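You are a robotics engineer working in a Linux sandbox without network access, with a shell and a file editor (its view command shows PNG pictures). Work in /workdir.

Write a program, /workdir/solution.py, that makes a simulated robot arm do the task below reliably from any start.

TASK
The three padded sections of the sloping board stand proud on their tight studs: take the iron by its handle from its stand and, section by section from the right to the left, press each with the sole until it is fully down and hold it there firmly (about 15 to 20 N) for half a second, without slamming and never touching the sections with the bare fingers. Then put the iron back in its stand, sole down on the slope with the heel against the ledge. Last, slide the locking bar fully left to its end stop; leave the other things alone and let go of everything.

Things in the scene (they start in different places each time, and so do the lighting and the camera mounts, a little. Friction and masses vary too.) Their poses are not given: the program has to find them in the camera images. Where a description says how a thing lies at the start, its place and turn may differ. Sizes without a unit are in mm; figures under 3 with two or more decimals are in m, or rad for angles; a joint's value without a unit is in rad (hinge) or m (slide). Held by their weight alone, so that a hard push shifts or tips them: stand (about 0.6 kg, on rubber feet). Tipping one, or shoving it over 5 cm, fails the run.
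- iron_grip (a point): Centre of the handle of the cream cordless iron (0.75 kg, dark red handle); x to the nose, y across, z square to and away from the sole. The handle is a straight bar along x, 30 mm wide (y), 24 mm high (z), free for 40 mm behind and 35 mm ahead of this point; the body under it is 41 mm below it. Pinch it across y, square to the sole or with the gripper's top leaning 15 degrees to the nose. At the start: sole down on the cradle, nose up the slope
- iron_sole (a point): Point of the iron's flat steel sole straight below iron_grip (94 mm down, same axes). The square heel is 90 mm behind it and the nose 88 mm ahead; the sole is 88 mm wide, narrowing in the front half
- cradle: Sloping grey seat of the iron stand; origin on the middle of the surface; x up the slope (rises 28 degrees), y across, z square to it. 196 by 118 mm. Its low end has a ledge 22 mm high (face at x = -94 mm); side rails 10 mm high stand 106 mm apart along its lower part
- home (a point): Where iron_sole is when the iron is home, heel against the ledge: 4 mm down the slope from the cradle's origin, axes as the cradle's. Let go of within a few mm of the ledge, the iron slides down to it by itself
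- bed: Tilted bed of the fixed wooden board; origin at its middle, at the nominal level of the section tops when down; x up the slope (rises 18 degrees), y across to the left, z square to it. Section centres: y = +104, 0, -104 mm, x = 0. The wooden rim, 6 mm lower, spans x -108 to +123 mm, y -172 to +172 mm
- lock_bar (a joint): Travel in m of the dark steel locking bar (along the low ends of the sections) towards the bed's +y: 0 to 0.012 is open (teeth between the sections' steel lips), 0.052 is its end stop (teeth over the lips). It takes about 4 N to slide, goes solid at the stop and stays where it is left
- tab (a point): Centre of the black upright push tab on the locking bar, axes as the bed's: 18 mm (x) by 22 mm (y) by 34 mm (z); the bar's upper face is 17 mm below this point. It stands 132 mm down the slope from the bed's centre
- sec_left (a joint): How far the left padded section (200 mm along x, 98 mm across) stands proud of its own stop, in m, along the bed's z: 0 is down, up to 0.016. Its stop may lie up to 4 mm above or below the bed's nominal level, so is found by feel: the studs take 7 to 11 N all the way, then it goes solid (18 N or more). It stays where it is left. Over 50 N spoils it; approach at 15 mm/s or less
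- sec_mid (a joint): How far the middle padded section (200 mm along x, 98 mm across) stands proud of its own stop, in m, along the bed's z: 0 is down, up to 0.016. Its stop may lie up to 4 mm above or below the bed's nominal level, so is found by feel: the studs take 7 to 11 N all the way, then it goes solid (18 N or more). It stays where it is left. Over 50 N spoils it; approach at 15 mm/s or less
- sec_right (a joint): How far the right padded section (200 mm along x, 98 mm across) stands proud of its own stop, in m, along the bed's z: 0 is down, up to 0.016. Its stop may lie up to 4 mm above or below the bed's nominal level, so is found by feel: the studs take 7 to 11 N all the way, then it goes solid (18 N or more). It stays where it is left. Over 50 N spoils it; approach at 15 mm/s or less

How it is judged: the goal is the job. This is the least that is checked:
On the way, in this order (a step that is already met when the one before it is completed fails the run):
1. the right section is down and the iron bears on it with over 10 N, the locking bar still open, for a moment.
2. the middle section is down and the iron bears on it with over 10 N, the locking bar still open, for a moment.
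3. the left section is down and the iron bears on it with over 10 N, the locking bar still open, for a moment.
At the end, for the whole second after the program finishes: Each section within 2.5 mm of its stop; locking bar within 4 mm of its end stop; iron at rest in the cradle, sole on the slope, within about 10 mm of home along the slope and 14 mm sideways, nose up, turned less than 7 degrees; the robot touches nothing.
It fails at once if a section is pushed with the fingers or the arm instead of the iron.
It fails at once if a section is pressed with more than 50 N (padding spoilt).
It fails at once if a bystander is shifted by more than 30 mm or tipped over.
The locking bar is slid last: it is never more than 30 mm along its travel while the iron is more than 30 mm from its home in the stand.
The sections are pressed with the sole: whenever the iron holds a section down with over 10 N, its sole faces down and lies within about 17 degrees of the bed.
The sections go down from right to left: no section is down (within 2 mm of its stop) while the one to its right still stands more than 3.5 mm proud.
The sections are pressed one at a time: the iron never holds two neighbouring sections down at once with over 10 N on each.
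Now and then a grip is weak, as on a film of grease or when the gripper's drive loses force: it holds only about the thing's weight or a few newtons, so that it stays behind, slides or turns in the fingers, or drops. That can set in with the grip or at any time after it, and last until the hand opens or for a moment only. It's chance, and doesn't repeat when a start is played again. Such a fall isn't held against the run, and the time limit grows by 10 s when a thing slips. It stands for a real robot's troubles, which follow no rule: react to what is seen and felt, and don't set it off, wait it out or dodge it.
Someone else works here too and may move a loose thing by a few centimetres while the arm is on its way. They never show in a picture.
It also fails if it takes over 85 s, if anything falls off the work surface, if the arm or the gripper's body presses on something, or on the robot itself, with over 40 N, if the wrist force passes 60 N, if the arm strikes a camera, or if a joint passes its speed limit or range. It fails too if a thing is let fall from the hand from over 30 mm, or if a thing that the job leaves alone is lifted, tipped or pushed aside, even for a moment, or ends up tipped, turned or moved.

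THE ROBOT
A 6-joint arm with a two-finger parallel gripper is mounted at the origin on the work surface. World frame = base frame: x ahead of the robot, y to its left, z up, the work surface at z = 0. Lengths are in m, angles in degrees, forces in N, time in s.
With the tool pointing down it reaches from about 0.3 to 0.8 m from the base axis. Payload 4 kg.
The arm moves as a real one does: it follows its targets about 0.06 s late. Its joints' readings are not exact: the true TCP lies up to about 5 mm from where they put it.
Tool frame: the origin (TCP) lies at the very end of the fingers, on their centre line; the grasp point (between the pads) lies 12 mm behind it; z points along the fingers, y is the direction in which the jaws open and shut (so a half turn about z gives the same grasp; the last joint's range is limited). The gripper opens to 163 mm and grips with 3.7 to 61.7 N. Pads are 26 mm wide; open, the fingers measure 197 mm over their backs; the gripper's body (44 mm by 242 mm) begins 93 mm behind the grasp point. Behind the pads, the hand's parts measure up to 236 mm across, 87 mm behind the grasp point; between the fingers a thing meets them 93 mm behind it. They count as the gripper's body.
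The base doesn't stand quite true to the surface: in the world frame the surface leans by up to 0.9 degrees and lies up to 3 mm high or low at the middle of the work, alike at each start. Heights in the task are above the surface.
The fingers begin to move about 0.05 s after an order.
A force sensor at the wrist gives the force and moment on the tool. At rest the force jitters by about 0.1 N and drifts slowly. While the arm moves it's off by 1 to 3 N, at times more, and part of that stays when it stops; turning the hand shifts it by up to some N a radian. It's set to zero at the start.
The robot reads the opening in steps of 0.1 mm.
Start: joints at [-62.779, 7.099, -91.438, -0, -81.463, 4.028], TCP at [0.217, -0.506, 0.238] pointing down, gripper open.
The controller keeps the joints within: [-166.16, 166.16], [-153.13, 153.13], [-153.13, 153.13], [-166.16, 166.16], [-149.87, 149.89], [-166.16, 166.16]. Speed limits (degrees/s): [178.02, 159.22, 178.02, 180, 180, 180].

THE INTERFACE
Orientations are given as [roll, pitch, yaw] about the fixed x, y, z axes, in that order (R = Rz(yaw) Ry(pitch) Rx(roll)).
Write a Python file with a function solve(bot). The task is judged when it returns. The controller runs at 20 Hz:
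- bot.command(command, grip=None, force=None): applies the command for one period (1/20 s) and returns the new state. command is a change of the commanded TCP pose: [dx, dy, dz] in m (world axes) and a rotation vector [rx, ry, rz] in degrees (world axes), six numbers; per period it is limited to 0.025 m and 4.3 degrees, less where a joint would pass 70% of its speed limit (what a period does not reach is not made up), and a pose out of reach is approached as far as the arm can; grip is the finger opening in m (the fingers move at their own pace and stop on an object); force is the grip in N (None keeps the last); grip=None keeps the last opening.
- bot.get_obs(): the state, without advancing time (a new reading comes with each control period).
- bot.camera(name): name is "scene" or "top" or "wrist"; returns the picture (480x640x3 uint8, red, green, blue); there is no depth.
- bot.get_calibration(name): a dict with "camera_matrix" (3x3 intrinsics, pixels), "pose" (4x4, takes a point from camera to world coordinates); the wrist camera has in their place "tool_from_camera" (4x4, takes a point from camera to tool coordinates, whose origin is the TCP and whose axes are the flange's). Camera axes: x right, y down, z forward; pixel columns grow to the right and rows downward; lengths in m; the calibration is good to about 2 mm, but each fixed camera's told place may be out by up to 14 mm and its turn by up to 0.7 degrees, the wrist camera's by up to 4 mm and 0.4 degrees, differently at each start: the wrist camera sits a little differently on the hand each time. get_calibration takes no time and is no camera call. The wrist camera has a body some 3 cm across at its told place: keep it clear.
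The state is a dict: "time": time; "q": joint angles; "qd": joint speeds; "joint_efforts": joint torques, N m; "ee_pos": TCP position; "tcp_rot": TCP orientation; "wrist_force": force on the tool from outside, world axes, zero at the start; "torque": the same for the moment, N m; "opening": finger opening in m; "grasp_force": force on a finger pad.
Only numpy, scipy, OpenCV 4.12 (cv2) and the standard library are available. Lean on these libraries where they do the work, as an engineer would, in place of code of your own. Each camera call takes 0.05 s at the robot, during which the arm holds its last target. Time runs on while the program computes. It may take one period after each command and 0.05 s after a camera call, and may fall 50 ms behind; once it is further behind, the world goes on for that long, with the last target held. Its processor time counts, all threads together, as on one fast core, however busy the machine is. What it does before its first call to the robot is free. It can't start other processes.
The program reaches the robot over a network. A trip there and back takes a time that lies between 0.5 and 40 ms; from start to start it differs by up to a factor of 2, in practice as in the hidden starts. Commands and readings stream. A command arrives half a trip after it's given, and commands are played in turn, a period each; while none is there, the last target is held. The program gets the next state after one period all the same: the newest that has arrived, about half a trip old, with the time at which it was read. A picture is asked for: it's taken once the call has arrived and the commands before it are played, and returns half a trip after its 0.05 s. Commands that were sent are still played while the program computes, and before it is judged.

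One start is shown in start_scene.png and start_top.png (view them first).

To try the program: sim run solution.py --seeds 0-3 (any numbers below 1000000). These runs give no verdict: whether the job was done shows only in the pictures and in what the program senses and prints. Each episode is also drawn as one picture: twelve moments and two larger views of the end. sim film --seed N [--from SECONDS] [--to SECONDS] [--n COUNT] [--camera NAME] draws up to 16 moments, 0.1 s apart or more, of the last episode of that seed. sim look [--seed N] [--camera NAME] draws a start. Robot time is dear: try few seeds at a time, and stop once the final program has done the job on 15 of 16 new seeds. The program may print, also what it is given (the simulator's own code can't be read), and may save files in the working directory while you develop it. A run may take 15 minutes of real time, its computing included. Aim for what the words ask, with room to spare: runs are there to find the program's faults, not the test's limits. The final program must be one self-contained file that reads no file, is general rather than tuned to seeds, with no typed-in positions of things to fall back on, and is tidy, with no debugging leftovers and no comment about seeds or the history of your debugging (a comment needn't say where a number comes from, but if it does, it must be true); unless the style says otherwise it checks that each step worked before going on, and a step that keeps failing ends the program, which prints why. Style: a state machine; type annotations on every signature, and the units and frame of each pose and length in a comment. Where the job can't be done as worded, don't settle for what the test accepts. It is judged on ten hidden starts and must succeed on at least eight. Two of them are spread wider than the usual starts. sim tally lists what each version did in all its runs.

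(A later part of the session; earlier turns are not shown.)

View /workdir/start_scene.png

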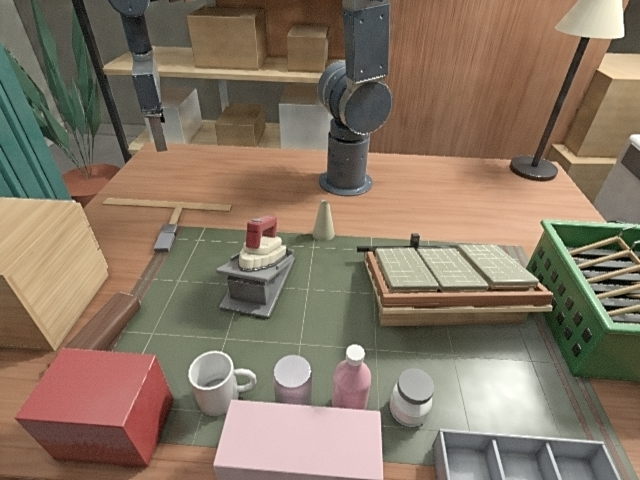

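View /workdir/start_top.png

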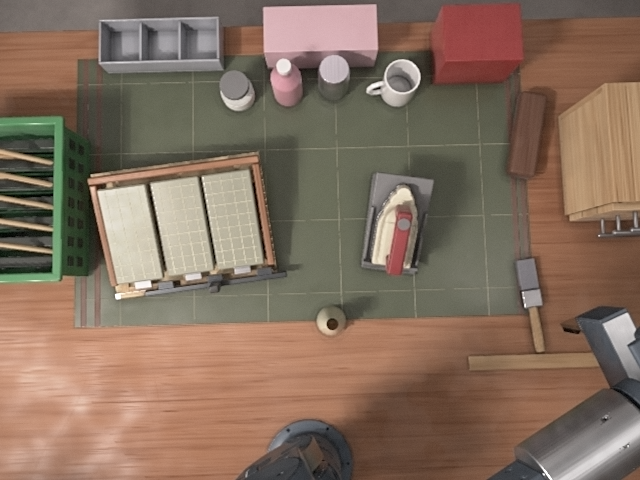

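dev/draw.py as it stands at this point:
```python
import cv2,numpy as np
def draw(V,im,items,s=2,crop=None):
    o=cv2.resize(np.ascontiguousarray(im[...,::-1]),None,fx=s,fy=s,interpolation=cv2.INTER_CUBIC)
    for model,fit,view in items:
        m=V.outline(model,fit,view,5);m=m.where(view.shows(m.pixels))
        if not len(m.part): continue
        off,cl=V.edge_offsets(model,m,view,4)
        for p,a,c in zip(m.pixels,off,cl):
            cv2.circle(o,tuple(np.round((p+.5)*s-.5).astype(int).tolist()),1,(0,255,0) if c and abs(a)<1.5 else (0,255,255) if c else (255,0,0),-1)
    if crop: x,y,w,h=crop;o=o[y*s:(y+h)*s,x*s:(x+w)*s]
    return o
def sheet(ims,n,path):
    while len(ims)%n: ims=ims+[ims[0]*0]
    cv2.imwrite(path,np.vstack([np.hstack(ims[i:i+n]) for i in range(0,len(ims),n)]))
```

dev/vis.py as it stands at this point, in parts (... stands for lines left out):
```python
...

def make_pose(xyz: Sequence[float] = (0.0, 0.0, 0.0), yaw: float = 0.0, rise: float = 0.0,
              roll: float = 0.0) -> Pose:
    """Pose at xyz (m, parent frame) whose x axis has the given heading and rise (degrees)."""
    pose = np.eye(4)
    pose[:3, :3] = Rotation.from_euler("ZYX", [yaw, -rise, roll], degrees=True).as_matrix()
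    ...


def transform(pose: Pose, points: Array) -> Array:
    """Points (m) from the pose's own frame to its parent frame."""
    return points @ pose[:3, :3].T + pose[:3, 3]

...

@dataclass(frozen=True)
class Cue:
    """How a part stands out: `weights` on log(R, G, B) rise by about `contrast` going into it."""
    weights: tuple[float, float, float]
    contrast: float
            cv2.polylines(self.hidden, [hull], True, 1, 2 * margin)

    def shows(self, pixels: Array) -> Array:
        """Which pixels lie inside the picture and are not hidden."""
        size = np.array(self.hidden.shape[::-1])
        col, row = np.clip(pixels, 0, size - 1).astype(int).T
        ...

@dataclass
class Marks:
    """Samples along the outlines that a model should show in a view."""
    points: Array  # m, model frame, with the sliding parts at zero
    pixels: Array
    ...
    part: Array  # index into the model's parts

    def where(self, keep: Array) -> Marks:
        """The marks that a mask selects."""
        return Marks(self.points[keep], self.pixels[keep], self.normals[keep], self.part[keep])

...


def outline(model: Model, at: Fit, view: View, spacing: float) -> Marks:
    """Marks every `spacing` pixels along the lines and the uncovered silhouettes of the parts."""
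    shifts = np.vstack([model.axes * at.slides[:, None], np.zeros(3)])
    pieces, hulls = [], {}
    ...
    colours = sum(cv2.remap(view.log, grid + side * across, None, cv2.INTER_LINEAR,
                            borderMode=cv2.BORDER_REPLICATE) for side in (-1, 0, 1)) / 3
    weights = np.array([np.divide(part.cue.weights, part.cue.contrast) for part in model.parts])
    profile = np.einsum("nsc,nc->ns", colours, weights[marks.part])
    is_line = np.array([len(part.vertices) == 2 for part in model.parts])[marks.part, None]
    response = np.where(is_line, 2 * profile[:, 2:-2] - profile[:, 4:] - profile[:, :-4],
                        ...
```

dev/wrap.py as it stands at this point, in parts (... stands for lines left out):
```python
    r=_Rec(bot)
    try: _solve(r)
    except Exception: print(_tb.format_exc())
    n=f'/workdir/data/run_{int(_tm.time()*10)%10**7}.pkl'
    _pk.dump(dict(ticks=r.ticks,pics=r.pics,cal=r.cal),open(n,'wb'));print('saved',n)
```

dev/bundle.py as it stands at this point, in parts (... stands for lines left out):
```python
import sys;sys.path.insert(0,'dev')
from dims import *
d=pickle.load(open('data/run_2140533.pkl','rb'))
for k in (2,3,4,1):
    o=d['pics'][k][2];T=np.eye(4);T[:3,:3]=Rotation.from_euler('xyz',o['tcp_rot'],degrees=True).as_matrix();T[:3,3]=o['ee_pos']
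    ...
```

```bash
cd /workdir; cat > solution.py <<'E'
"""Press three padded sections with an iron, put the iron back in its stand, slide the locking bar.

Things are found by fitting shape models to colour edges: roughly with the top camera, then
closely with the wrist camera. Contacts are made by feel. `Job` is the state machine.

Units are m, degrees, N and s, except that shape models are written in mm. Frames:
  world   the robot's base
  tool    origin at the TCP, z along the fingers, y across the jaws, wrist camera on the +x side
  iron    origin at iron_sole, x to the nose, z away from the sole
  cradle  middle of the stand's seat, x up the slope, z square to it
  bed     middle of the board at the sections' nominal level, x up the slope, z square to it
"""
from __future__ import annotations

import itertools
from collections import Counter
from dataclasses import dataclass, field
from enum import Enum, auto
from typing import Any, Callable, Iterable, Sequence

import cv2
import numpy as np
from scipy.optimize import least_squares
from scipy.spatial.transform import Rotation

Array = np.ndarray
Pose = np.ndarray  # 4x4, m; takes a point from a thing's frame to its parent (world unless said)
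MM = 1e-3  # m


# ---------------------------------------------------------------- geometry

def make_pose(xyz: Sequence[float] = (0.0, 0.0, 0.0), yaw: float = 0.0, rise: float = 0.0,
              roll: float = 0.0) -> Pose:
    """Pose at xyz (m, parent frame) whose x axis has the given heading and rise (degrees)."""
    pose = np.eye(4)
    pose[:3, :3] = Rotation.from_euler("ZYX", [yaw, -rise, roll], degrees=True).as_matrix()
    pose[:3, 3] = xyz
    return pose


def transform(pose: Pose, points: Array) -> Array:
    """Points (m) from the pose's own frame to its parent frame."""
    return points @ pose[:3, :3].T + pose[:3, 3]


def relative(frame: Pose, pose: Pose) -> Pose:
    """The pose as seen from a frame that has the same parent."""
    return np.linalg.inv(frame) @ pose


def displaced(pose: Pose, step: Sequence[float]) -> Pose:
    """The pose shifted by step[:3] (m) and turned on the spot by step[3:] (degrees), parent axes."""
    moved = pose.copy()
    moved[:3, 3] += step[:3]
    moved[:3, :3] = Rotation.from_rotvec(step[3:], degrees=True).as_matrix() @ pose[:3, :3]
    return moved


def step_between(start: Pose, goal: Pose) -> Array:
    """The step (m, degrees; parent axes) with which `displaced` takes start to goal."""
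    turn = Rotation.from_matrix(goal[:3, :3] @ start[:3, :3].T).as_rotvec(degrees=True)
    return np.r_[goal[:3, 3] - start[:3, 3], turn]


def within(a: Pose, b: Pose, distance: float, angle: float) -> bool:
    """Whether two poses of one parent frame differ by less than a distance (m) and an angle (degrees)."""
    step = step_between(a, b)
    return bool(np.linalg.norm(step[:3]) < distance and np.linalg.norm(step[3:]) < angle)


def heading(pose: Pose) -> float:
    """Direction (degrees) of the pose's x axis about its parent's z axis."""
    return float(np.degrees(np.arctan2(pose[1, 0], pose[0, 0])))


def raised_to(pose: Pose, z: float) -> Pose:
    """The pose moved straight up to height z (m, world), unless it is higher already."""
    return displaced(pose, (0.0, 0.0, max(z - pose[2, 3], 0.0), 0.0, 0.0, 0.0))


def backed_off(tool: Pose, distance: float) -> Pose:
    """A tool pose (world) drawn back along its fingers by a distance (m)."""
    return tool @ make_pose((0.0, 0.0, -distance))


# ---------------------------------------------------------------- shape models

@dataclass(frozen=True)
class Cue:
    """How a part stands out: `weights` on log(R, G, B) rise by about `contrast` going into it."""
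    weights: tuple[float, float, float]
    contrast: float


RED = Cue((1.0, -1.0, 0.0), 0.35)
NOT_RED = Cue((-1.0, 1.0, 0.0), 0.35)
CREAM = Cue((0.8, 0.3, -0.7), 0.25)
GREY = Cue((0.0, -1.0, 1.0), 0.08)
WOOD = Cue((1.0, -1.0, 0.0), 0.22)
NOT_WOOD = Cue((-1.0, 1.0, 0.0), 0.22)
BRIGHT = Cue((0.5, 0.5, 0.0), 0.12)


@dataclass(frozen=True)
class Part:
    """A convex solid, or a thin line if it has just two vertices."""
    vertices: Array  # m, model frame
    cue: Cue
    slide: int = -1  # index of the model's sliding axis that carries the part, -1 if none


@dataclass(frozen=True)
class Model:
    """Parts in front-to-back order, and the unit axes (model frame) along which some of them slide."""
    parts: tuple[Part, ...]
    axes: Array = field(default_factory=np.zeros((0, 3)).copy)


def box(x: Sequence[float], y: Sequence[float], z: Sequence[float], bevel: float = 0.0) -> Array:
    """Vertices (m, model frame) of a box given by its ranges and its edge bevel in mm."""
    low, high = np.array([x, y, z], float).T
    signs = np.array(list(itertools.product((-1.0, 1.0), repeat=3)))
    core = (low + high) / 2 + signs * ((high - low) / 2 - bevel)
    return np.unique(np.vstack([core + signs * axis * bevel for axis in np.eye(3)]), axis=0) * MM


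def drum(x: float, radius: float, z: Sequence[float]) -> Array:
    """Vertices (m, model frame) of an upright cylinder on the x axis, given in mm."""
    angles = np.linspace(0.0, 2 * np.pi, 24, endpoint=False)
    return np.array([(x + radius * np.cos(a), radius * np.sin(a), h) for a in angles for h in z]) * MM


def raked(vertices: Array, slope: float) -> Array:
    """Vertices (m, iron frame) of a handle post, sheared along x by `slope` about the handle's level."""
    return vertices + np.outer(vertices[:, 2] - 0.1, (slope, 0.0, 0.0))


SECTION_NAMES = ("right", "middle", "left")
SECTION_Y = (-0.104, 0.0, 0.104)  # m, bed frame
BED_RISE, CRADLE_RISE = 18.0, 28.0  # degrees
BED_HEIGHT, CRADLE_HEIGHT = 0.093, 0.065  # m, of each frame's origin above the work surface

# Iron frame: dial, handle bar, front post, rear post; then the two tiers of the body.
HANDLE = Model((
    Part(drum(39.2, 12.2, (106, 108.8)), NOT_RED),
    Part(box((-73.3, 60.3), (-14, 14), (82, 106), 4.6), RED),
    Part(raked(box((41, 60.1), (-14.3, 14.3), (45.8, 103), 4.2), 0.059), RED),
    Part(raked(box((-70.2, -48.4), (-15.7, 15.7), (49, 100), 4.2), 0.092), RED),
))
IRON = Model(HANDLE.parts + (
    Part(box((-79.5, 15), (-30, 30), (29.2, 53), 4), CREAM),
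    Part(box((-90.2, -0.5), (-41.5, 41.5), (8.5, 29.2), 2), CREAM),
    *(Part(drum(x, radius, (8.5, 29.2)), CREAM)
      for x, radius in ((-0.5, 41.5), (27, 34.9), (51.5, 25.4), (71.5, 15.2))),
))
SOLE = np.vstack([box((-90, 0), (-44, 44), (0, 8)), drum(27, 37, (0, 8)), drum(71, 17, (0, 8))])

# Cradle frame: seat, rails, ledge and the level foot plate.
STAND = Model((
    Part(box((-98, 98), (-59, 59), (-7.6, 0)), GREY),
    Part(box((-94, 25), (-59, 59), (0, 10)), GREY),
    Part(box((-101.4, -94), (-59, 59), (0, 22)), GREY),
    Part(transform(make_pose(rise=-CRADLE_RISE), box((-105, 104.5), (-60, 60), (-63, -53))), GREY),
))

# Bed frame: the sections, which slide along z, and the rim; the grids printed on the sections.
SECTION_AXES = np.tile((0.0, 0.0, 1.0), (3, 1))
OUTLINES = Model((
    *(Part(box((-100, 100), (-49, 49), (-13.4, 0), 2) + (0.0, y, 0.0), NOT_WOOD, k)
      for k, y in enumerate(SECTION_Y)),
    Part(box((-108, 123), (-172, 172), (-33, -6), 1), WOOD),
), SECTION_AXES)
GRID_LINES = ([((x, -42, 0), (x, 42, 0)) for x in range(-84, 85, 24)]
              + [((-92, y, 0), (92, y, 0)) for y in range(-33, 34, 22)])
GRIDS = Model(tuple(Part(np.array(line) * MM + (0.0, y, 0.0), BRIGHT, k)
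                    for k, y in enumerate(SECTION_Y) for line in GRID_LINES), SECTION_AXES)
BOARD = Model(GRIDS.parts + OUTLINES.parts, SECTION_AXES)


# ---------------------------------------------------------------- vision

class View:
    """One picture and its camera's pose (world); `hidden` marks the pixels to be ignored."""

    def __init__(self, image: Array, matrix: Array, pose: Pose) -> None:
        self.log = cv2.log(cv2.GaussianBlur(image.astype(np.float32), (0, 0), 0.8) + 20.0)
        self.matrix = matrix
        self.pose = pose
        self.from_world = np.linalg.inv(pose)
        self.hidden = np.zeros(image.shape[:2], np.uint8)

    def project(self, points: Array) -> Array:
        """Pixels of points (m, world)."""
        rays = transform(self.from_world, points) @ self.matrix.T
        return rays[:, :2] / np.maximum(rays[:, 2:], 0.02)

    def at_height(self, pixel: Array, z: float) -> Array:
        """The point (m, world) at height z (m, world) that shows at a pixel."""
        ray = self.pose[:3, :3] @ np.linalg.solve(self.matrix, np.r_[pixel, 1.0])
        return self.pose[:3, 3] + ray * (z - self.pose[2, 3]) / ray[2]

    def hide(self, pose: Pose, solids: Iterable[Array], margin: int) -> None:
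        """Ignore what convex solids (m, in the pose's frame) cover, plus a margin in pixels."""
        for vertices in solids:
            hull = cv2.convexHull(self.project(transform(pose, vertices)).astype(np.int32))
            cv2.fillConvexPoly(self.hidden, hull, 1)
            cv2.polylines(self.hidden, [hull], True, 1, 2 * margin)

    def hide_iron(self, pose: Pose) -> None:
        """Ignore what the iron covers at a pose (world)."""
        self.hide(pose, [SOLE] + [part.vertices for part in IRON.parts], 7)

    def shows(self, pixels: Array) -> Array:
        """Which pixels lie inside the picture and are not hidden."""
        size = np.array(self.hidden.shape[::-1])
        col, row = np.clip(pixels, 0, size - 1).astype(int).T
        return np.all((pixels > 4) & (pixels < size - 5), axis=1) & (self.hidden[row, col] == 0)


@dataclass
class Marks:
    """Samples along the outlines that a model should show in a view."""
    points: Array  # m, model frame, with the sliding parts at zero
    pixels: Array
    normals: Array  # unit vectors in the picture, pointing into the part
    part: Array  # indices into the model's parts

    def where(self, keep: Array) -> Marks:
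        """The marks that a mask selects."""
        return Marks(self.points[keep], self.pixels[keep], self.normals[keep], self.part[keep])


@dataclass
class Fit:
    """Where a model is, and how well the picture agrees."""
    pose: Pose  # world
    slides: Array = field(default_factory=np.zeros(0).copy)  # m, along the model's sliding axes
    support: float = 0.0  # 0 to 1: how much of the outline lies on matching edges


def best_of(fits: Iterable[Fit]) -> Fit:
    """The fit with the most support."""
    fits = list(fits)
    return fits[int(np.argmax([fit.support for fit in fits]))]


def slide_shifts(model: Model, at: Fit) -> Array:
    """Per part: how far (m, model frame) its slide has carried it."""
    shifts = np.vstack([model.axes * at.slides[:, None], np.zeros(3)])
    return shifts[[part.slide for part in model.parts]]


def outline(model: Model, at: Fit, view: View, spacing: float) -> Marks:
    """Marks every `spacing` pixels along the lines and the uncovered silhouettes of the parts."""
    pieces, hulls = [], {}
    for index, (part, shift) in enumerate(zip(model.parts, slide_shifts(model, at))):
        pixels = view.project(transform(at.pose, part.vertices + shift))
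        order = np.arange(2)
        if len(pixels) > 2:
            order = cv2.convexHull(pixels.astype(np.float32), returnPoints=False)[:, 0]
            order = np.r_[order, order[0]]
        sides = np.diff(pixels[order], axis=0)
        lengths = np.linalg.norm(sides, axis=1) + 1e-9
        normals = sides[:, ::-1] * (-1.0, 1.0) / lengths[:, None]
        run = np.r_[0.0, np.cumsum(lengths)]
        along = np.arange(spacing / 2, run[-1], spacing)
        points = np.column_stack([np.interp(along, run, axis) for axis in part.vertices[order].T])
        pieces.append((points, view.project(transform(at.pose, points + shift)),
                       normals[np.searchsorted(run, along) - 1], np.full(len(along), index)))
        if len(pixels) > 2:
            hulls[index] = normals, np.sum(normals * pixels[order[:-1]], axis=1)
    marks = Marks(*(np.concatenate(column) for column in zip(*pieces)))
    outside = marks.pixels - 1.5 * marks.normals
    covered = np.zeros(len(outside), bool)
    for index, (normals, offsets) in hulls.items():
        # A solid covers the parts behind it and merges with those of its own colour.
        affected = np.array([other > index or (other < index and part.cue == model.parts[index].cue)
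                             for other, part in enumerate(model.parts)])
        covered |= affected[marks.part] & np.all(outside @ normals.T > offsets, axis=1)
    return marks.where(~covered)


def edge_offsets(model: Model, marks: Marks, view: View, reach: int) -> tuple[Array, Array]:
    """Per mark: pixels along its normal to the best edge within `reach`, and whether that is a clear one."""
    steps = np.arange(-reach - 3, reach + 4)
    grid = (marks.pixels[:, None] + steps[None, :, None] * marks.normals[:, None]).astype(np.float32)
    across = (marks.normals[:, None, ::-1] * (-1.5, 1.5)).astype(np.float32)
    colours = sum(cv2.remap(view.log, grid + side * across, None, cv2.INTER_LINEAR,
                            borderMode=cv2.BORDER_REPLICATE) for side in (-1, 0, 1)) / 3
    weights = np.array([np.divide(part.cue.weights, part.cue.contrast) for part in model.parts])
    profile = np.einsum("nsc,nc->ns", colours, weights[marks.part])
    is_line = np.array([len(part.vertices) == 2 for part in model.parts])[marks.part, None]
    response = np.where(is_line, 2 * profile[:, 2:-2] - profile[:, 4:] - profile[:, :-4],
                        profile[:, 4:] - profile[:, :-4])
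    best = 1 + np.argmax(response[:, 1:-1] * (1 - 0.4 * (steps[3:-3] / reach) ** 2), axis=1)
    before, peak, after = (response[np.arange(len(best)), best + k] for k in (-1, 0, 1))
    fraction = np.clip(0.5 * (after - before) / np.maximum(2 * peak - before - after, 1e-6), -1, 1)
    return steps[2:-2][best] + fraction, peak > 0.3


def refine(model: Model, start: Fit, view: View, sigma: Sequence[float],
           reaches: Sequence[int] = (14, 8, 5, 3), spacing: float = 7.0, axes: Array = np.eye(3)) -> Fit:
    """Fit a model to the edges of a view, looking `reaches` pixels around its outline in turn.

    sigma is the start's uncertainty: shift (m) and turn (degrees) in `axes` (world), then slides (m).
    """
    def state(x: Array) -> Fit:
        change = x * sigma
        step = np.r_[axes @ change[:3], axes @ change[3:6]]
        return Fit(displaced(start.pose, step), start.slides + change[6:])

    def misses(x: Array, marks: Marks, offsets: Array) -> Array:
        at = state(x)
        pixels = view.project(transform(at.pose, marks.points + slide_shifts(model, at)[marks.part]))
        return np.sum((pixels - marks.pixels) * marks.normals, axis=1) - offsets

    def residuals(x: Array, marks: Marks, offsets: Array, scale: float) -> Array:
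        return np.r_[misses(x, marks, offsets) / scale, x]

    x = np.zeros(len(sigma))
    for reach in reaches:
        marks = outline(model, state(x), view, spacing)
        marks = marks.where(view.shows(marks.pixels))
        if len(marks.part) < 20:
            return Fit(start.pose, start.slides)
        offsets, clear = edge_offsets(model, marks, view, reach)
        marks, offsets = marks.where(clear), offsets[clear]
        x = least_squares(residuals, x, args=(marks, offsets, max(reach / 4, 1.0)),
                          loss="soft_l1", max_nfev=6, xtol=1e-3, ftol=1e-3).x
    fit = state(x)
    fit.support = float(np.sum(np.abs(misses(x, marks, offsets)) < 2.0) / len(clear))
    return fit


def sweep(model: Model, start: Fit, view: View, turns: Iterable[float], reach: int, shrink: int) -> Fit:
    """The level shift (up to `reach` pixels) and the turn (degrees, world z) that match a view best.

    The picture is searched at 1/shrink of its size.
    """
    small = cv2.resize(view.log, None, fx=1 / shrink, fy=1 / shrink, interpolation=cv2.INTER_AREA)
    visible = view.hidden[shrink // 2::shrink, shrink // 2::shrink, None] == 0
    slopes = {}
    for cue in {part.cue for part in model.parts}:
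        channel = cv2.GaussianBlur(small @ np.float32(cue.weights), (0, 0), 1.0) / cue.contrast
        slope = np.dstack([cv2.Sobel(channel, -1, *order, ksize=1) for order in ((1, 0), (0, 1))])
        slopes[cue] = visible * slope / np.maximum(np.linalg.norm(slope, axis=2, keepdims=True), 0.5)
    pad = reach // shrink
    fits = [Fit(start.pose, start.slides)]
    for turn in turns:
        at = Fit(displaced(start.pose, (0, 0, 0, 0, 0, turn)), start.slides)
        marks = outline(model, at, view, 1.5 * shrink)
        marks = marks.where(np.all(np.abs(marks.pixels - view.matrix[:2, 2]) < 500, axis=1))
        if not len(marks.part):
            continue
        cells = np.round((marks.pixels + 0.5) / shrink - 0.5).astype(int)
        low, size = cells.min(axis=0), np.ptp(cells, axis=0) + 1
        to_window = np.float32([[1, 0, pad - low[0]], [0, 1, pad - low[1]]])
        score = 0.0
        for cue, slope in slopes.items():
            mine = np.array([part.cue == cue for part in model.parts])[marks.part]
            template = np.zeros((size[1], size[0], 2), np.float32)
            np.add.at(template, tuple((cells[mine] - low).T[::-1]), marks.normals[mine])
            window = cv2.warpAffine(slope, to_window, tuple(size + 2 * pad), flags=cv2.INTER_NEAREST)
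            score = score + cv2.matchTemplate(window, template, cv2.TM_CCORR) / len(cells)
        _, at.support, _, corner = cv2.minMaxLoc(score)
        anchor = transform(at.pose, marks.points.mean(axis=0, keepdims=True))
        pixel = view.project(anchor)[0] + (np.array(corner) - pad) * shrink
        at.pose[:3, 3] += view.at_height(pixel, anchor[0, 2]) - anchor[0]
        fits.append(at)
    return best_of(fits)


def search(model: Model, view: View, height: float, rise: float, slides: Array, turns: Iterable[float],
           shrink: int) -> Fit:
    """Search a whole picture for a model of known height (m, world) and rise (degrees)."""
    start = Fit(make_pose(view.at_height(view.matrix[:2, 2], height), rise=rise), slides)
    return sweep(model, sweep(model, start, view, turns, 300, shrink), view, range(-8, 9, 2), 20, 2)


# ---------------------------------------------------------------- arm

PERIOD = 0.05  # s
FIRM_GRIP, LIGHT_GRIP = 60.0, 4.0  # N
APPROACH_SPEED, CREEP_SPEED = 0.012, 0.0038  # m/s; the second is for running into something solid
FORCE_GAIN = 0.00025  # m/s per N of force error


class Failure(Exception):
    """A step did not work and may be tried again."""


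class Dropped(Exception):
    """The iron has left the fingers."""


class Arm:
    """Smooth and force-guarded motion, and pictures."""

    def __init__(self, bot: Any) -> None:
        self.bot = bot
        self.state = bot.get_obs()
        self.target = self.pose  # tool, world: what the commands so far add up to
        self.loaded = False  # whether the fingers should be holding the iron

    @property
    def pose(self) -> Pose:
        """The measured tool pose (world)."""
        roll, pitch, yaw = self.state["tcp_rot"]
        return make_pose(self.state["ee_pos"], yaw, -pitch, roll)

    @property
    def force(self) -> Array:
        """The force on the tool (N, world)."""
        return np.asarray(self.state["wrist_force"])

    def tick(self, target: Pose | None = None, grip: float | None = None, force: float | None = None) -> None:
        """One control period towards a tool pose (world), with an opening (m) and a grip force (N)."""
        target = self.target if target is None else target
        self.state = self.bot.command(step_between(self.target, target), grip=grip, force=force)
        self.target = target
        if self.loaded and self.state["opening"] < 0.02:
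            raise Dropped("the iron slipped out of the fingers")

    def settle(self) -> None:
        """Wait until the joints stand still."""
        for count in range(12):
            self.tick()
            if count >= 1 and np.max(np.abs(self.state["qd"])) < 0.8:
                return

    def resting_force(self) -> Array:
        """The force on the tool (N, world), averaged over a moment."""
        samples = []
        for _ in range(3):
            self.tick()
            samples.append(self.force)
        return np.mean(samples, axis=0)

    def move(self, *goals: Pose, speed: float = 0.42, limit: float = 15.0) -> None:
        """Go through tool poses (world) at up to `speed` (m/s); stop if the force changes by `limit` (N)."""
        acceleration = 1.2 if self.loaded else 1.8  # m/s^2
        start, tare = self.target, self.force
        legs, end, overlap = [], 0.0, 0.0  # legs are (step, start time, duration)
        for source, goal in zip((start,) + goals, goals):
            step = step_between(source, goal)
            distance, angle = np.linalg.norm(step[:3]), np.linalg.norm(step[3:])
            duration = max(1.875 * distance / speed, np.sqrt(5.8 * distance / acceleration),
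                           1.875 * angle / 70.0, np.sqrt(5.8 * angle / 300.0), PERIOD)
            legs.append((step, end - min(overlap, duration / 4), duration))
            end, overlap = legs[-1][1] + duration, duration / 4
        for time in np.arange(1, np.ceil(end / PERIOD) + 1) * PERIOD:
            target = start
            for step, begin, duration in legs:
                u = np.clip((time - begin) / duration, 0.0, 1.0)
                target = displaced(target, step * u ** 3 * (10 - 15 * u + 6 * u * u))  # minimum jerk
            self.tick(target)
            if np.linalg.norm(self.force - tare) > limit:
                self.tick(self.pose)
                self.settle()
                raise Failure("the hand met something on its way")
        self.settle()
        if not within(self.pose, self.target, 0.008, 2.0):
            self.target = self.pose
            raise Failure("the arm did not reach its goal")

    def push(self, direction: Array, force: float, tare: Array, clear: float, travel: float,
             hold: float = 0.0, speed: float = APPROACH_SPEED) -> bool:
        """Advance along a unit direction (world) until it resists with `force` (N) for `hold` (s).

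        Nothing solid is expected for the first `clear` (m), which is covered at `speed` (m/s).
        `tare` is the force (N, world) out of contact. False if nothing resists within `travel` (m).
        """
        origin, held = self.target[:3, 3], 0.0
        for _ in range(int(15.0 / PERIOD)):
            load = (tare - self.force) @ direction
            advance = (self.target[:3, 3] - origin) @ direction
            held = held + PERIOD if load > force - 1.0 else 0.0
            if held > hold:
                return True
            if advance > travel:
                break
            if load < 0.68 * force:
                velocity = speed if advance < clear else CREEP_SPEED
            else:
                velocity = max(FORCE_GAIN * (force - load), -CREEP_SPEED)
            self.tick(displaced(self.target, np.r_[direction * velocity * PERIOD, 0.0, 0.0, 0.0]))
        return False

    def grip(self, opening: float) -> None:
        """Send the fingers to an opening (m) at full force and wait until they stop."""
        self.loaded = False
        self.tick(grip=opening, force=FIRM_GRIP)
        for count in range(30):
            before = self.state["opening"]
            self.tick()
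            if count >= 2 and abs(self.state["opening"] - before) < 0.0003:
                return

    def view(self, camera: str = "wrist") -> View:
        """A picture; in the wrist camera's, the fingers are hidden."""
        image = self.bot.camera(camera)
        self.state = self.bot.get_obs()
        calibration = self.bot.get_calibration(camera)
        matrix = np.asarray(calibration["camera_matrix"])
        if camera != "wrist":
            return View(image, matrix, np.asarray(calibration["pose"]))
        view = View(image, matrix, self.pose @ np.asarray(calibration["tool_from_camera"]))
        inner = self.state["opening"] / 2 / MM
        finger = box((-14, 14), (inner, inner + 17), (-110, 0))  # m, tool frame
        view.hide(self.pose, (finger, finger * (1, -1, 1)), 14)
        return view


# ---------------------------------------------------------------- the job

LEAN = make_pose(rise=-15.0, roll=180.0)  # tool axes in a thing's frame: the gripper's top leans to +x
# Tool in the iron frame. The pinch is deep, so that a slipping handle stays long between the pads.
GRASP = make_pose((0.0, 0.0, 0.094)) @ LEAN @ make_pose((0.0, 0.0, 0.029))
BODY_TOP = 0.053  # m, iron frame: the body under the handle
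HOME = make_pose((-0.004, 0.0, 0.0))  # iron in the cradle frame
TRAVEL_Z = 0.26  # m, world: TCP height at which the empty hand clears everything
CARRY_Z = 0.18  # m, world: height of iron_sole at which the iron clears the bystanders
LOOK_BACK = 0.11  # m along the fingers, from the grasp to where the iron is looked at
HOVER = 0.010  # m, bed frame: gap between the sole and the sections when moving over them
STOP_RANGE = (-0.012, 0.007)  # m, bed frame: where a section's stop may seem to lie
PRESS_FORCE, PRESS_TIME = 18.8, 0.7  # N, s
PUSH_START = (-0.133, -0.084, 0.0)  # m, bed frame: the shut fingertips, to the right of the open tab
PUSH_END_Y = -0.022  # m, bed frame: the shut fingertips when the bar is at its end stop
MAX_FAILURES = 4  # per state


class State(Enum):
    """The steps of the job; the last three deal with a weak grip."""
    SURVEY = auto()
    MEASURE_BOARD = auto()
    PICK = auto()
    CARRY_TO_BOARD = auto()
    PRESS = auto()
    LEAVE_BOARD = auto()
    CARRY_TO_STAND = auto()
    STOW = auto()
    CHECK_HOME = auto()
    LOCK = auto()
    DONE = auto()
    PUT_BACK = auto()
    REGRIP = auto()
    FIND_DROPPED = auto()


def require(condition: bool, problem: str) -> None:
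    """Fail the current step unless the condition holds."""
    if not condition:
        raise Failure(problem)


class Job:
    """The state machine: one method per state, which returns the next state."""

    def __init__(self, bot: Any) -> None:
        self.arm = Arm(bot)
        self.parked = self.arm.pose  # tool, world: out of the top camera's way
        self.bed = Fit(np.eye(4))  # bed, world; its slides are the section tops (m, bed frame)
        self.iron = np.eye(4)  # iron, world: where it last lay
        self.cradle: Pose | None = None  # cradle, world
        self.held = np.linalg.inv(GRASP)  # iron in the tool frame
        self.loose = False  # whether the present grip has given way
        self.hanging = np.zeros(3)  # N, world: wrist force with the iron in the air
        self.opening = 0.12  # m, of the fingers as they come down around the handle
        self.pressed = 0  # number of sections done

    def run(self) -> None:
        """Step through the states until the job is done or one of them keeps failing."""
        state, failures = State.SURVEY, Counter()
        while state is not State.DONE:
            handler: Callable[[], State] = getattr(self, state.name.lower())
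            try:
                following, trouble = handler(), None
                if following in (State.PUT_BACK, State.REGRIP):
                    trouble = "the grip gave way"
            except Failure as failure:
                following, trouble = state, failure
            except Dropped as drop:
                following, trouble = State.FIND_DROPPED, drop
            if trouble:
                failures[state] += 1
                print(f"{self.arm.state['time']:.1f} s, {state.name}: {trouble}")
                if failures[state] > MAX_FAILURES:
                    print(f"Giving up: {state.name} keeps failing.")
                    return
            state = following
        print(f"Done after {self.arm.state['time']:.1f} s.")

    # ------------------------------------------------------------ helpers

    def tool_for(self, iron: Pose) -> Pose:
        """The tool pose (world) that puts the held iron at a pose (world)."""
        return iron @ np.linalg.inv(self.held)

    def over_section(self, index: int, height: float) -> Pose:
        """The iron's pose (world) centred on a section, with its sole at a height (m, bed frame)."""
        return self.bed.pose @ make_pose((0.0, SECTION_Y[index], height))

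    def sole_on_bed(self) -> Array:
        """The held iron's sole point (m, bed frame)."""
        return relative(self.bed.pose, self.arm.pose @ self.held)[:3, 3]

    def hover_height(self) -> float:
        """The height (m, bed frame) at which the sole clears all sections."""
        return float(np.max(self.bed.slides)) + HOVER

    def travel(self, goal: Pose) -> None:
        """Take the empty hand over everything to a tool pose (world)."""
        start = self.arm.target
        if np.linalg.norm(goal[:2, 3] - start[:2, 3]) < 0.06:
            self.arm.move(goal)
        else:
            self.arm.move(raised_to(start, TRAVEL_Z), raised_to(goal, TRAVEL_Z), goal)

    def carry(self, iron: Pose) -> None:
        """Take the iron over the bystanders to above a pose (world)."""
        self.arm.move(self.tool_for(raised_to(self.arm.target @ self.held, CARRY_Z)),
                      self.tool_for(raised_to(iron, CARRY_Z)), limit=20.0)

    def see_iron(self, view: View) -> Pose:
        """The pose (world) of the iron, lying within some centimetres of where it last lay."""
        rough = sweep(HANDLE, Fit(self.iron), view, range(-12, 13, 4), 200, 4)
        fit = best_of(refine(IRON, start, view, (0.02, 0.02, 0.006, 1.5, 1.5, 4.0))
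                      for start in (Fit(self.iron), rough))
        require(fit.support > 0.55, "the wrist camera does not see the iron")
        return fit.pose

    def see_cradle(self, view: View) -> Pose:
        """The pose (world) of the cradle, within some centimetres of where it last stood."""
        sigma = (0.01, 0.01, 0.001, 0.2, 0.2, 3.0)
        fit = refine(STAND, Fit(self.cradle), view, sigma, spacing=4.0)
        if fit.support < 0.9:
            rough = sweep(STAND, Fit(self.cradle), view, range(-18, 19, 3), 120, 4)
            fit = best_of((fit, refine(STAND, rough, view, sigma, spacing=4.0)))
        require(fit.support > 0.6, "the wrist camera does not see the stand")
        return fit.pose

    def see_bed(self, view: View) -> None:
        """Correct the bed's pose from close by, where the arm's own errors are those of the work."""
        fit = refine(GRIDS, self.bed, view, (0.003, 0.003, 0.002, 0.3, 0.3, 0.5) + (0.002,) * 3, (9, 4), 14.0)
        if fit.support > 0.6:
            self.bed = fit

    def see_held(self, view: View) -> Pose | None:
        """The iron in the tool frame, or None if it cannot be made out between the fingers."""
        tool = self.arm.pose
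        sigma = (0.004, 0.003, 0.004, 0.5, 1.5, 0.5)  # it slides and turns in the plane of the pads
        fit = refine(IRON, Fit(tool @ self.held), view, sigma, (16, 8, 4), 9.0, tool[:3, :3])
        if fit.support < 0.65:
            sigma = (0.01, 0.002, 0.01, 1.0, 8.0, 1.0)
            slips = (make_pose((0.0, 0.0, sink - 0.02), rise=turn) @ make_pose((0.0, 0.0, 0.02))
                     for sink in (-0.008, 0.006, 0.02, 0.034) for turn in (-24.0, -8.0, 8.0, 24.0))
            rough = best_of(refine(IRON, Fit(tool @ slip @ self.held), view, sigma, (40, 20, 8), 16.0,
                                   tool[:3, :3]) for slip in slips)
            fit = best_of((fit, refine(IRON, rough, view, sigma, (16, 8, 4), 9.0, tool[:3, :3])))
        return relative(tool, fit.pose) if fit.support > 0.5 else None

    def check_grip(self) -> View:
        """Note whether the grip has given way; returns the wrist view with the iron hidden."""
        view = self.arm.view()
        held = self.see_held(view)
        if held is None or self.arm.state["grasp_force"] < 0.7 * FIRM_GRIP:
            self.loose = True
        if held is not None and (self.loose or not within(held, self.held, 0.005, 3.5)):
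            self.loose, self.held = True, held
        view.hide_iron(self.arm.pose @ self.held)
        return view

    def close_on_handle(self) -> None:
        """Shut the fingers and note how the iron sits in them."""
        self.arm.grip(0.0)
        self.arm.loaded, self.loose = True, False
        held = self.see_held(self.arm.view())
        if held is not None:
            self.held = held

    def set_down(self, iron: Pose) -> None:
        """Lower the iron by feel to a pose (world) just below it, and let go."""
        self.arm.move(self.tool_for(iron @ make_pose((0.0, 0.0, 0.005))), speed=0.06, limit=12.0)
        self.arm.push(-iron[:3, 2], 4.0, self.arm.resting_force(), 0.0, 0.012)
        self.iron = iron
        self.arm.grip(self.opening)

    # ------------------------------------------------------------ states

    def survey(self) -> State:
        """Find the board and the iron roughly with the top camera."""
        view = self.arm.view("top")
        self.bed = search(OUTLINES, view, BED_HEIGHT, BED_RISE, np.full(3, 0.01), range(-60, 61, 6), 4)
        iron = search(HANDLE, view, CRADLE_HEIGHT, CRADLE_RISE, np.zeros(0), range(-72, 73, 8), 2)
        require(self.bed.support > 0.25, "the top camera does not see the board")
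        require(iron.support > 0.5, "the top camera does not see the iron")
        self.iron = iron.pose
        return State.MEASURE_BOARD

    def measure_board(self) -> State:
        """Measure the bed and the heights of its sections with the wrist camera."""
        self.travel(self.bed.pose @ make_pose((0.02, 0.023, 0.24), roll=180.0))
        view = self.arm.view()
        fit = sweep(OUTLINES, self.bed, view, (-4, -2, 0, 2, 4), 80, 4)
        fit = refine(OUTLINES, fit, view, (0.02, 0.02, 0.005, 1.0, 1.0, 3.0) + (0.004,) * 3, (12, 6), 12.0)
        self.bed = refine(BOARD, fit, view, (0.005,) * 3 + (1.0,) * 3 + (0.004,) * 3, (6, 3), 12.0)
        require(self.bed.support > 0.4, "the wrist camera does not see the board")
        return State.PICK

    def pick(self) -> State:
        """Look at the iron from above and from around its handle, pinch it and lift it a little."""
        self.arm.tick(grip=self.opening, force=FIRM_GRIP)
        for _ in range(4):
            expected = self.iron
            self.travel(backed_off(expected @ GRASP, LOOK_BACK))
            self.iron = self.see_iron(self.arm.view())
            if within(self.iron, expected, 0.03, 8.0):
                break
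        self.arm.move(backed_off(self.iron @ GRASP, 0.08), self.iron @ GRASP, speed=0.18, limit=10.0)
        self.iron = self.see_iron(self.arm.view())
        require(within(self.arm.target, self.iron @ GRASP, 0.015, 6.0), "the iron has been moved")
        if not within(self.arm.target, self.iron @ GRASP, 0.003, 1.5):
            self.arm.move(self.iron @ GRASP, speed=0.05, limit=10.0)
        if self.cradle is None:
            surface = self.bed.pose @ make_pose(rise=-BED_RISE)
            seat = relative(surface, self.iron @ np.linalg.inv(HOME))
            self.cradle = surface @ make_pose(seat[:3, 3], heading(seat), CRADLE_RISE)
        self.held = relative(self.arm.pose, self.iron)
        self.close_on_handle()
        self.arm.move(self.tool_for(self.arm.target @ self.held @ make_pose((0.003, 0.0, 0.016))), limit=25.0)
        self.check_grip()
        if self.loose:
            return State.PUT_BACK
        return State.CARRY_TO_BOARD if self.pressed < len(SECTION_Y) else State.CARRY_TO_STAND

    def carry_to_board(self) -> State:
        """Bring the iron to just above the next section."""
        goal = self.over_section(self.pressed, self.hover_height() + 0.003)
        self.carry(goal)
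        self.check_grip()
        self.hanging = self.arm.force
        self.arm.move(self.tool_for(goal), speed=0.2, limit=10.0)
        return State.PRESS

    def press(self) -> State:
        """Press the next section until it goes solid, hold it there, and lift off."""
        index = self.pressed
        if abs(self.sole_on_bed()[1] - SECTION_Y[index]) > 0.01:
            self.check_grip()
            if self.loose:
                return State.REGRIP
            self.arm.move(self.tool_for(self.over_section(index, self.hover_height())), speed=0.2, limit=9.0)
        self.see_bed(self.check_grip())
        if self.loose:
            return State.REGRIP
        top = self.bed.slides[index]
        self.arm.move(self.tool_for(self.over_section(index, top + 0.006)), speed=0.04, limit=9.0)
        self.hanging = self.arm.resting_force()
        height = self.sole_on_bed()[2]
        solid = self.arm.push(-self.bed.pose[:3, 2], PRESS_FORCE, self.hanging,
                              height - min(top + 0.002, STOP_RANGE[1]), height - STOP_RANGE[0], PRESS_TIME)
        self.check_grip()
        self.bed.slides[index] = self.sole_on_bed()[2]
        down = solid and self.bed.slides[index] < STOP_RANGE[1]
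        self.pressed += int(down)
        if self.loose:
            return State.REGRIP
        self.lift_off()
        require(down, f"the {SECTION_NAMES[index]} section did not go solid at its stop")
        return self.next_on_board()

    def lift_off(self) -> None:
        """Raise the iron square to the bed until it clears all sections."""
        rise = self.hover_height() - self.sole_on_bed()[2]
        self.arm.move(displaced(self.arm.target, np.r_[rise * self.bed.pose[:3, 2], 0.0, 0.0, 0.0]), limit=40.0)

    def next_on_board(self) -> State:
        """The state that follows when the iron hovers over the board."""
        return State.PRESS if self.pressed < len(SECTION_Y) else State.LEAVE_BOARD

    def leave_board(self) -> State:
        """Take the iron low over the sections to the one nearest the stand."""
        index = int(np.argmin(np.abs(relative(self.bed.pose, self.cradle)[1, 3] - SECTION_Y)))
        self.check_grip()
        if not self.loose:
            self.arm.move(self.tool_for(self.over_section(index, self.hover_height())), speed=0.3, limit=9.0)
            self.check_grip()
        return State.REGRIP if self.loose else State.CARRY_TO_STAND

    def carry_to_stand(self) -> State:
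        """Bring the iron above the stand, a little aside so that the camera sees past it."""
        self.carry(self.cradle @ make_pose((0.025, 0.02, 0.115)))
        self.cradle = self.see_cradle(self.check_grip())
        return State.STOW

    def stow(self) -> State:
        """Lower the iron between the rails and set it down with its heel just short of the ledge."""
        for _ in range(3):
            expected = self.cradle
            self.arm.move(self.tool_for(expected @ make_pose((0.015, 0.0, 0.04))), speed=0.2, limit=12.0)
            self.cradle = self.see_cradle(self.check_grip())
            if within(self.cradle, expected, 0.008, 3.0):
                break
        home = self.cradle @ HOME
        self.arm.move(self.tool_for(home @ make_pose((0.009, 0.0, 0.014))), speed=0.1, limit=12.0)
        self.set_down(home @ make_pose((0.003, 0.0, 0.0)))
        return State.CHECK_HOME

    def check_home(self) -> State:
        """Back off and see that the iron sits at home; if not, take it again."""
        self.arm.move(backed_off(self.iron @ GRASP, LOOK_BACK))
        view = self.arm.view()
        self.iron = self.see_iron(view)
        view.hide_iron(self.iron)
        self.cradle = self.see_cradle(view)
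        if within(self.iron, self.cradle @ HOME, 0.008, 4.5):
            return State.LOCK
        return State.PICK

    def lock(self) -> State:
        """Push the tab to the left with the shut fingers until the bar goes solid, then withdraw."""
        self.arm.tick(grip=0.0, force=20.0)
        beside = make_pose(PUSH_START) @ LEAN  # tool, bed frame
        self.travel(backed_off(self.bed.pose @ beside, 0.07))
        self.see_bed(self.arm.view())
        self.arm.move(self.bed.pose @ beside, speed=0.15, limit=10.0)
        stroke = PUSH_END_Y - PUSH_START[1]
        solid = self.arm.push(self.bed.pose[:3, 1], 12.0, self.arm.resting_force(), stroke - 0.010,
                              stroke + 0.015, hold=0.15, speed=0.025)
        reached = relative(self.bed.pose, self.arm.pose)[1, 3]
        free = displaced(self.arm.target, np.r_[-0.012 * self.bed.pose[:3, 1], 0.0, 0.0, 0.0])
        self.arm.move(free, backed_off(free, 0.10), limit=40.0)
        require(solid and reached > PUSH_END_Y - 0.010, "the locking bar did not go solid at its end stop")
        return State.DONE

    def put_back(self) -> State:
        """The grip gave way on lifting: set the iron down where it lay and take it afresh."""
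        self.set_down(self.iron)
        return State.PICK

    def regrip(self) -> State:
        """Renew the grip on the board, pinning the iron with the fingertips lest it slide down the slope."""
        self.check_grip()
        _, y, height = self.sole_on_bed()
        under = [k for k, middle in enumerate(SECTION_Y) if abs(y - middle) < 0.085 and k <= self.pressed]
        index = under[int(np.argmin(self.bed.slides[under]))] if under else min(self.pressed, 2)
        goal = self.over_section(index, max(height, self.bed.slides[index]) + 0.002)
        if not within(self.arm.pose @ self.held, goal, 0.006, 4.0):
            self.arm.move(self.tool_for(goal), speed=0.1, limit=30.0)
        self.arm.tick(force=LIGHT_GRIP)
        tips = relative(self.bed.pose, self.arm.pose)[2, 3] - 0.004 - BODY_TOP  # m, bed frame: sole if pinned
        pinned = self.arm.push(-self.bed.pose[:3, 2], PRESS_FORCE, self.hanging, tips - STOP_RANGE[1],
                               tips - STOP_RANGE[0], hold=0.1)
        require(pinned, "the fingertips did not come to rest on the iron")
        self.arm.grip(0.042)
        self.close_on_handle()
        self.bed.slides[index] = self.sole_on_bed()[2]
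        self.lift_off()
        return self.next_on_board()

    def find_dropped(self) -> State:
        """Get out of the way, find the fallen iron from above, and measure how it lies."""
        self.opening = 0.08
        self.arm.grip(self.opening)
        self.travel(self.parked)
        view = self.arm.view("top")
        rough = search(HANDLE, view, 0.03, 15.0, np.zeros(0), range(-180, 180, 10), 2)
        require(rough.support > 0.4, "the top camera does not see the fallen iron's handle")
        handle = rough.pose @ make_pose((0.0, 0.0, 0.094))
        self.travel(backed_off(handle @ LEAN, 0.16))
        view = self.arm.view()
        sigma = (0.03, 0.03, 0.03, 12.0, 12.0, 8.0)
        fits = []
        for (height, rise), roll in itertools.product(((0.09, 0.0), (0.125, 20.0), (0.17, 25.0)), (-25, 0, 25)):
            lying = make_pose((*handle[:2, 3], height), heading(handle), rise, roll) @ make_pose((0, 0, -0.094))
            start = sweep(HANDLE, Fit(lying), view, (-12, 0, 12), 120, 4)
            fits.append(refine(IRON, start, view, sigma, (24, 14, 8, 5, 3), 9.0))
        fit = best_of(fits)
        require(fit.support > 0.55, "the wrist camera does not see the fallen iron")
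        require(fit.pose[2, 2] > 0.6, "the iron lies on its side, where its handle cannot be pinched")
        self.iron = fit.pose
        return State.PICK


def solve(bot: Any) -> None:
    """Do the whole job."""
    cv2.setNumThreads(1)
    Job(bot).run()
E
cat > dev/wrap.py <<'E'

# ---- development wrapper: records and logs, changes no behaviour unless FAULT is set
import pickle as _pk, time as _tm, traceback as _tb
np.set_printoptions(precision=1,suppress=True,linewidth=200)
_solve=solve
_J=[]
def _d(p):
    e=Rotation.from_matrix(p[:3,:3]).as_euler('ZYX',degrees=True);return f'{p[:3,3]*1e3}{e}'
def _t(): return f"{_J[0].arm.state['time']:.1f}"
_last=[None]
_rf=refine
def refine(*a,**k):
    f=_rf(*a,**k);_last.append(f.support);return f
def _sup():
    s=max(x for x in _last if x is not None);n=len(_last)-1;del _last[1:];return f'sup {s:.2f}/{n}'
def _hook(cls,name,after):
    f=getattr(cls,name)
    def g(self,*a,**k):
        if cls is Job and not _J:_J.append(self)
        r=f(self,*a,**k);after(self,r,a);return r
    setattr(cls,name,g)
_V=VERBOSE if 'VERBOSE' in globals() else 1
_line=[]
def _say(*a):
    if _V: print('  ',_t(),*a)
_S=dict(iron=[],held=[],stand=[],bed=[])
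def _rec(k,txt):
    s=_sup();_S[k].append(float(s[4:8]));_say(k,txt,s)
_hook(Job,'see_iron',lambda s,r,a:_rec('iron',_d(r)))
_hook(Job,'see_cradle',lambda s,r,a:_rec('stand',_d(r)))
_hook(Job,'see_bed',lambda s,r,a:_rec('bed',_d(s.bed.pose)+str(s.bed.slides*1e3)))
_hook(Job,'measure_board',lambda s,r,a:_rec('bed',_d(s.bed.pose)+str(s.bed.slides*1e3)))
_hook(Job,'see_held',lambda s,r,a:_rec('held',None if r is None else _d(GRASP@r)))
_hook(Job,'check_home',lambda s,r,a:print('  ',_t(),'HOME offset',_d(relative(s.cradle@HOME,s.iron)),r.name))
_hook(Job,'survey',lambda s,r,a:_say('survey',_d(s.bed.pose),round(s.bed.support,2),_d(s.iron)))
_hook(Job,'find_dropped',lambda s,r,a:print('  ',_t(),'fallen',_d(s.iron),_sup()))
_push=Arm.push
def _p(self,d,force,tare,*a,**k):
    n=len(self.bot.ticks);r=_push(self,d,force,tare,*a,**k);J=_J[0]
    L=np.array([(tare-x[3]['wrist_force'])@d for x in self.bot.ticks[n:]] or [0])
    where=relative(J.bed.pose,self.pose)[:3,3]*1e3 if not self.loaded else _d(relative(J.cradle@HOME if force<5 else J.bed.pose,self.pose@J.held))
    print('  ',_t(),f'push {force} ok={r} {len(L)*.05:.1f}s peak {L.max():.1f} last {L[-12:].min():.1f}..{L[-12:].max():.1f}',where);return r
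Arm.push=_p
class _Rec:
    def __init__(s,b): s.b=b;s.ticks=[];s.pics=[];s.cal={n:b.get_calibration(n) for n in('scene','top','wrist')}
    def command(s,c,grip=None,force=None):
        if 'FAULT' in globals(): grip,force=FAULT(s,grip,force)
        o=s.b.command(c,grip=grip,force=force);s.ticks.append((np.array(c),grip,force,o));return o
    def get_obs(s): return s.b.get_obs()
    def get_calibration(s,n): return s.b.get_calibration(n)
    def camera(s,n):
        im=s.b.camera(n);s.pics.append((n,im,s.b.get_obs()));return im
def solve(bot):
    r=_Rec(bot)
    try: _solve(r)
    except Exception: print(_tb.format_exc())
    print('   min support',{k:min(v) for k,v in _S.items() if v},'q range',np.abs([x[3]['q'] for x in r.ticks]).max(0))
    n=f'/workdir/data/run_{int(_tm.time()*10)%10**7}.pkl'
    _pk.dump(dict(ticks=r.ticks,pics=r.pics,cal=r.cal),open(n,'wb'));print('   saved',n)
E
cat > dev/t_held.py <<'E'
import sys,time,pickle;sys.path.insert(0,'.');sys.path.insert(0,'dev')
import solution as V
from solution import *
from draw import *
np.set_printoptions(precision=1,suppress=True,linewidth=200)
def D(p):
    if p is None: return None
    e=Rotation.from_matrix(p[:3,:3]).as_euler('ZYX',degrees=True);return f'{p[:3,3]*1e3}{e}'
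class Replay:
    def __init__(s,fn): s.d=pickle.load(open(fn,'rb'));s.k=0
    def get_obs(s): return s.d['pics'][s.k][2]
    def camera(s,n): return s.d['pics'][s.k][1]
    def get_calibration(s,n): return s.d['cal'][n]
if __name__=='__main__':
    b=Replay('data/run_2140533.pkl');j=Job(b);G=make_pose((0,0,.094))@LEAN@make_pose((0,0,.02))
    j.survey();print(D(j.bed.pose),j.bed.support,D(j.iron))
    for b.k in (2,3,4): j.iron=j.see_iron(j.arm.view());print(D(j.iron),D(G@relative(j.arm.pose,j.iron)))
    j.held=np.linalg.inv(G)
    for b.k in range(5,16):
        t=time.process_time();h=j.see_held(j.arm.view());print(b.k,D(None if h is None else G@h),round(time.process_time()-t,2))
E
OPENBLAS_NUM_THREADS=1 python3 dev/t_held.py
```

```text
[561.9 126.   93. ][-16. -18.   0.] 0.5077077746391296 [ 511.6 -282.1   65. ][  0. -28.   0.]
[ 503.5 -277.4   64.7][  0.7 -27.7   1.2] [ -40.7    4.3 -121.3][0.7 0.4 1.5]
[ 503.6 -278.3   63.8][  0.8 -27.6   1. ] [-19.   -0.6 -67.4][-0.   1.1 -0.3]
[ 503.6 -279.3   63.5][  0.8 -27.6   0.8] [-0.6 -1.2  0.3][-0.1  1.  -0.4]
5 [-0.2 -1.2  0.1][-0.   0.8 -0.3] 0.02
6 [-0.8 -1.3  0. ][ 0.   1.1 -0.4] 0.02
7 [-1.  -0.9 -1.2][-0.3  0.7 -0.4] 0.02
8 [ 0.3 -0.8 -0.9][-0.2 -0.  -0.2] 0.01
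9 [-0.8 -1.  -0.6][-0.2  0.8 -0.3] 0.01
10 [ 2.3 -0.6 -0.6][-0.1 -1.2 -0.1] 0.02
11 None 0.24
12 None 0.23
13 None 0.24
14 None 0.23
15 None 0.25
```

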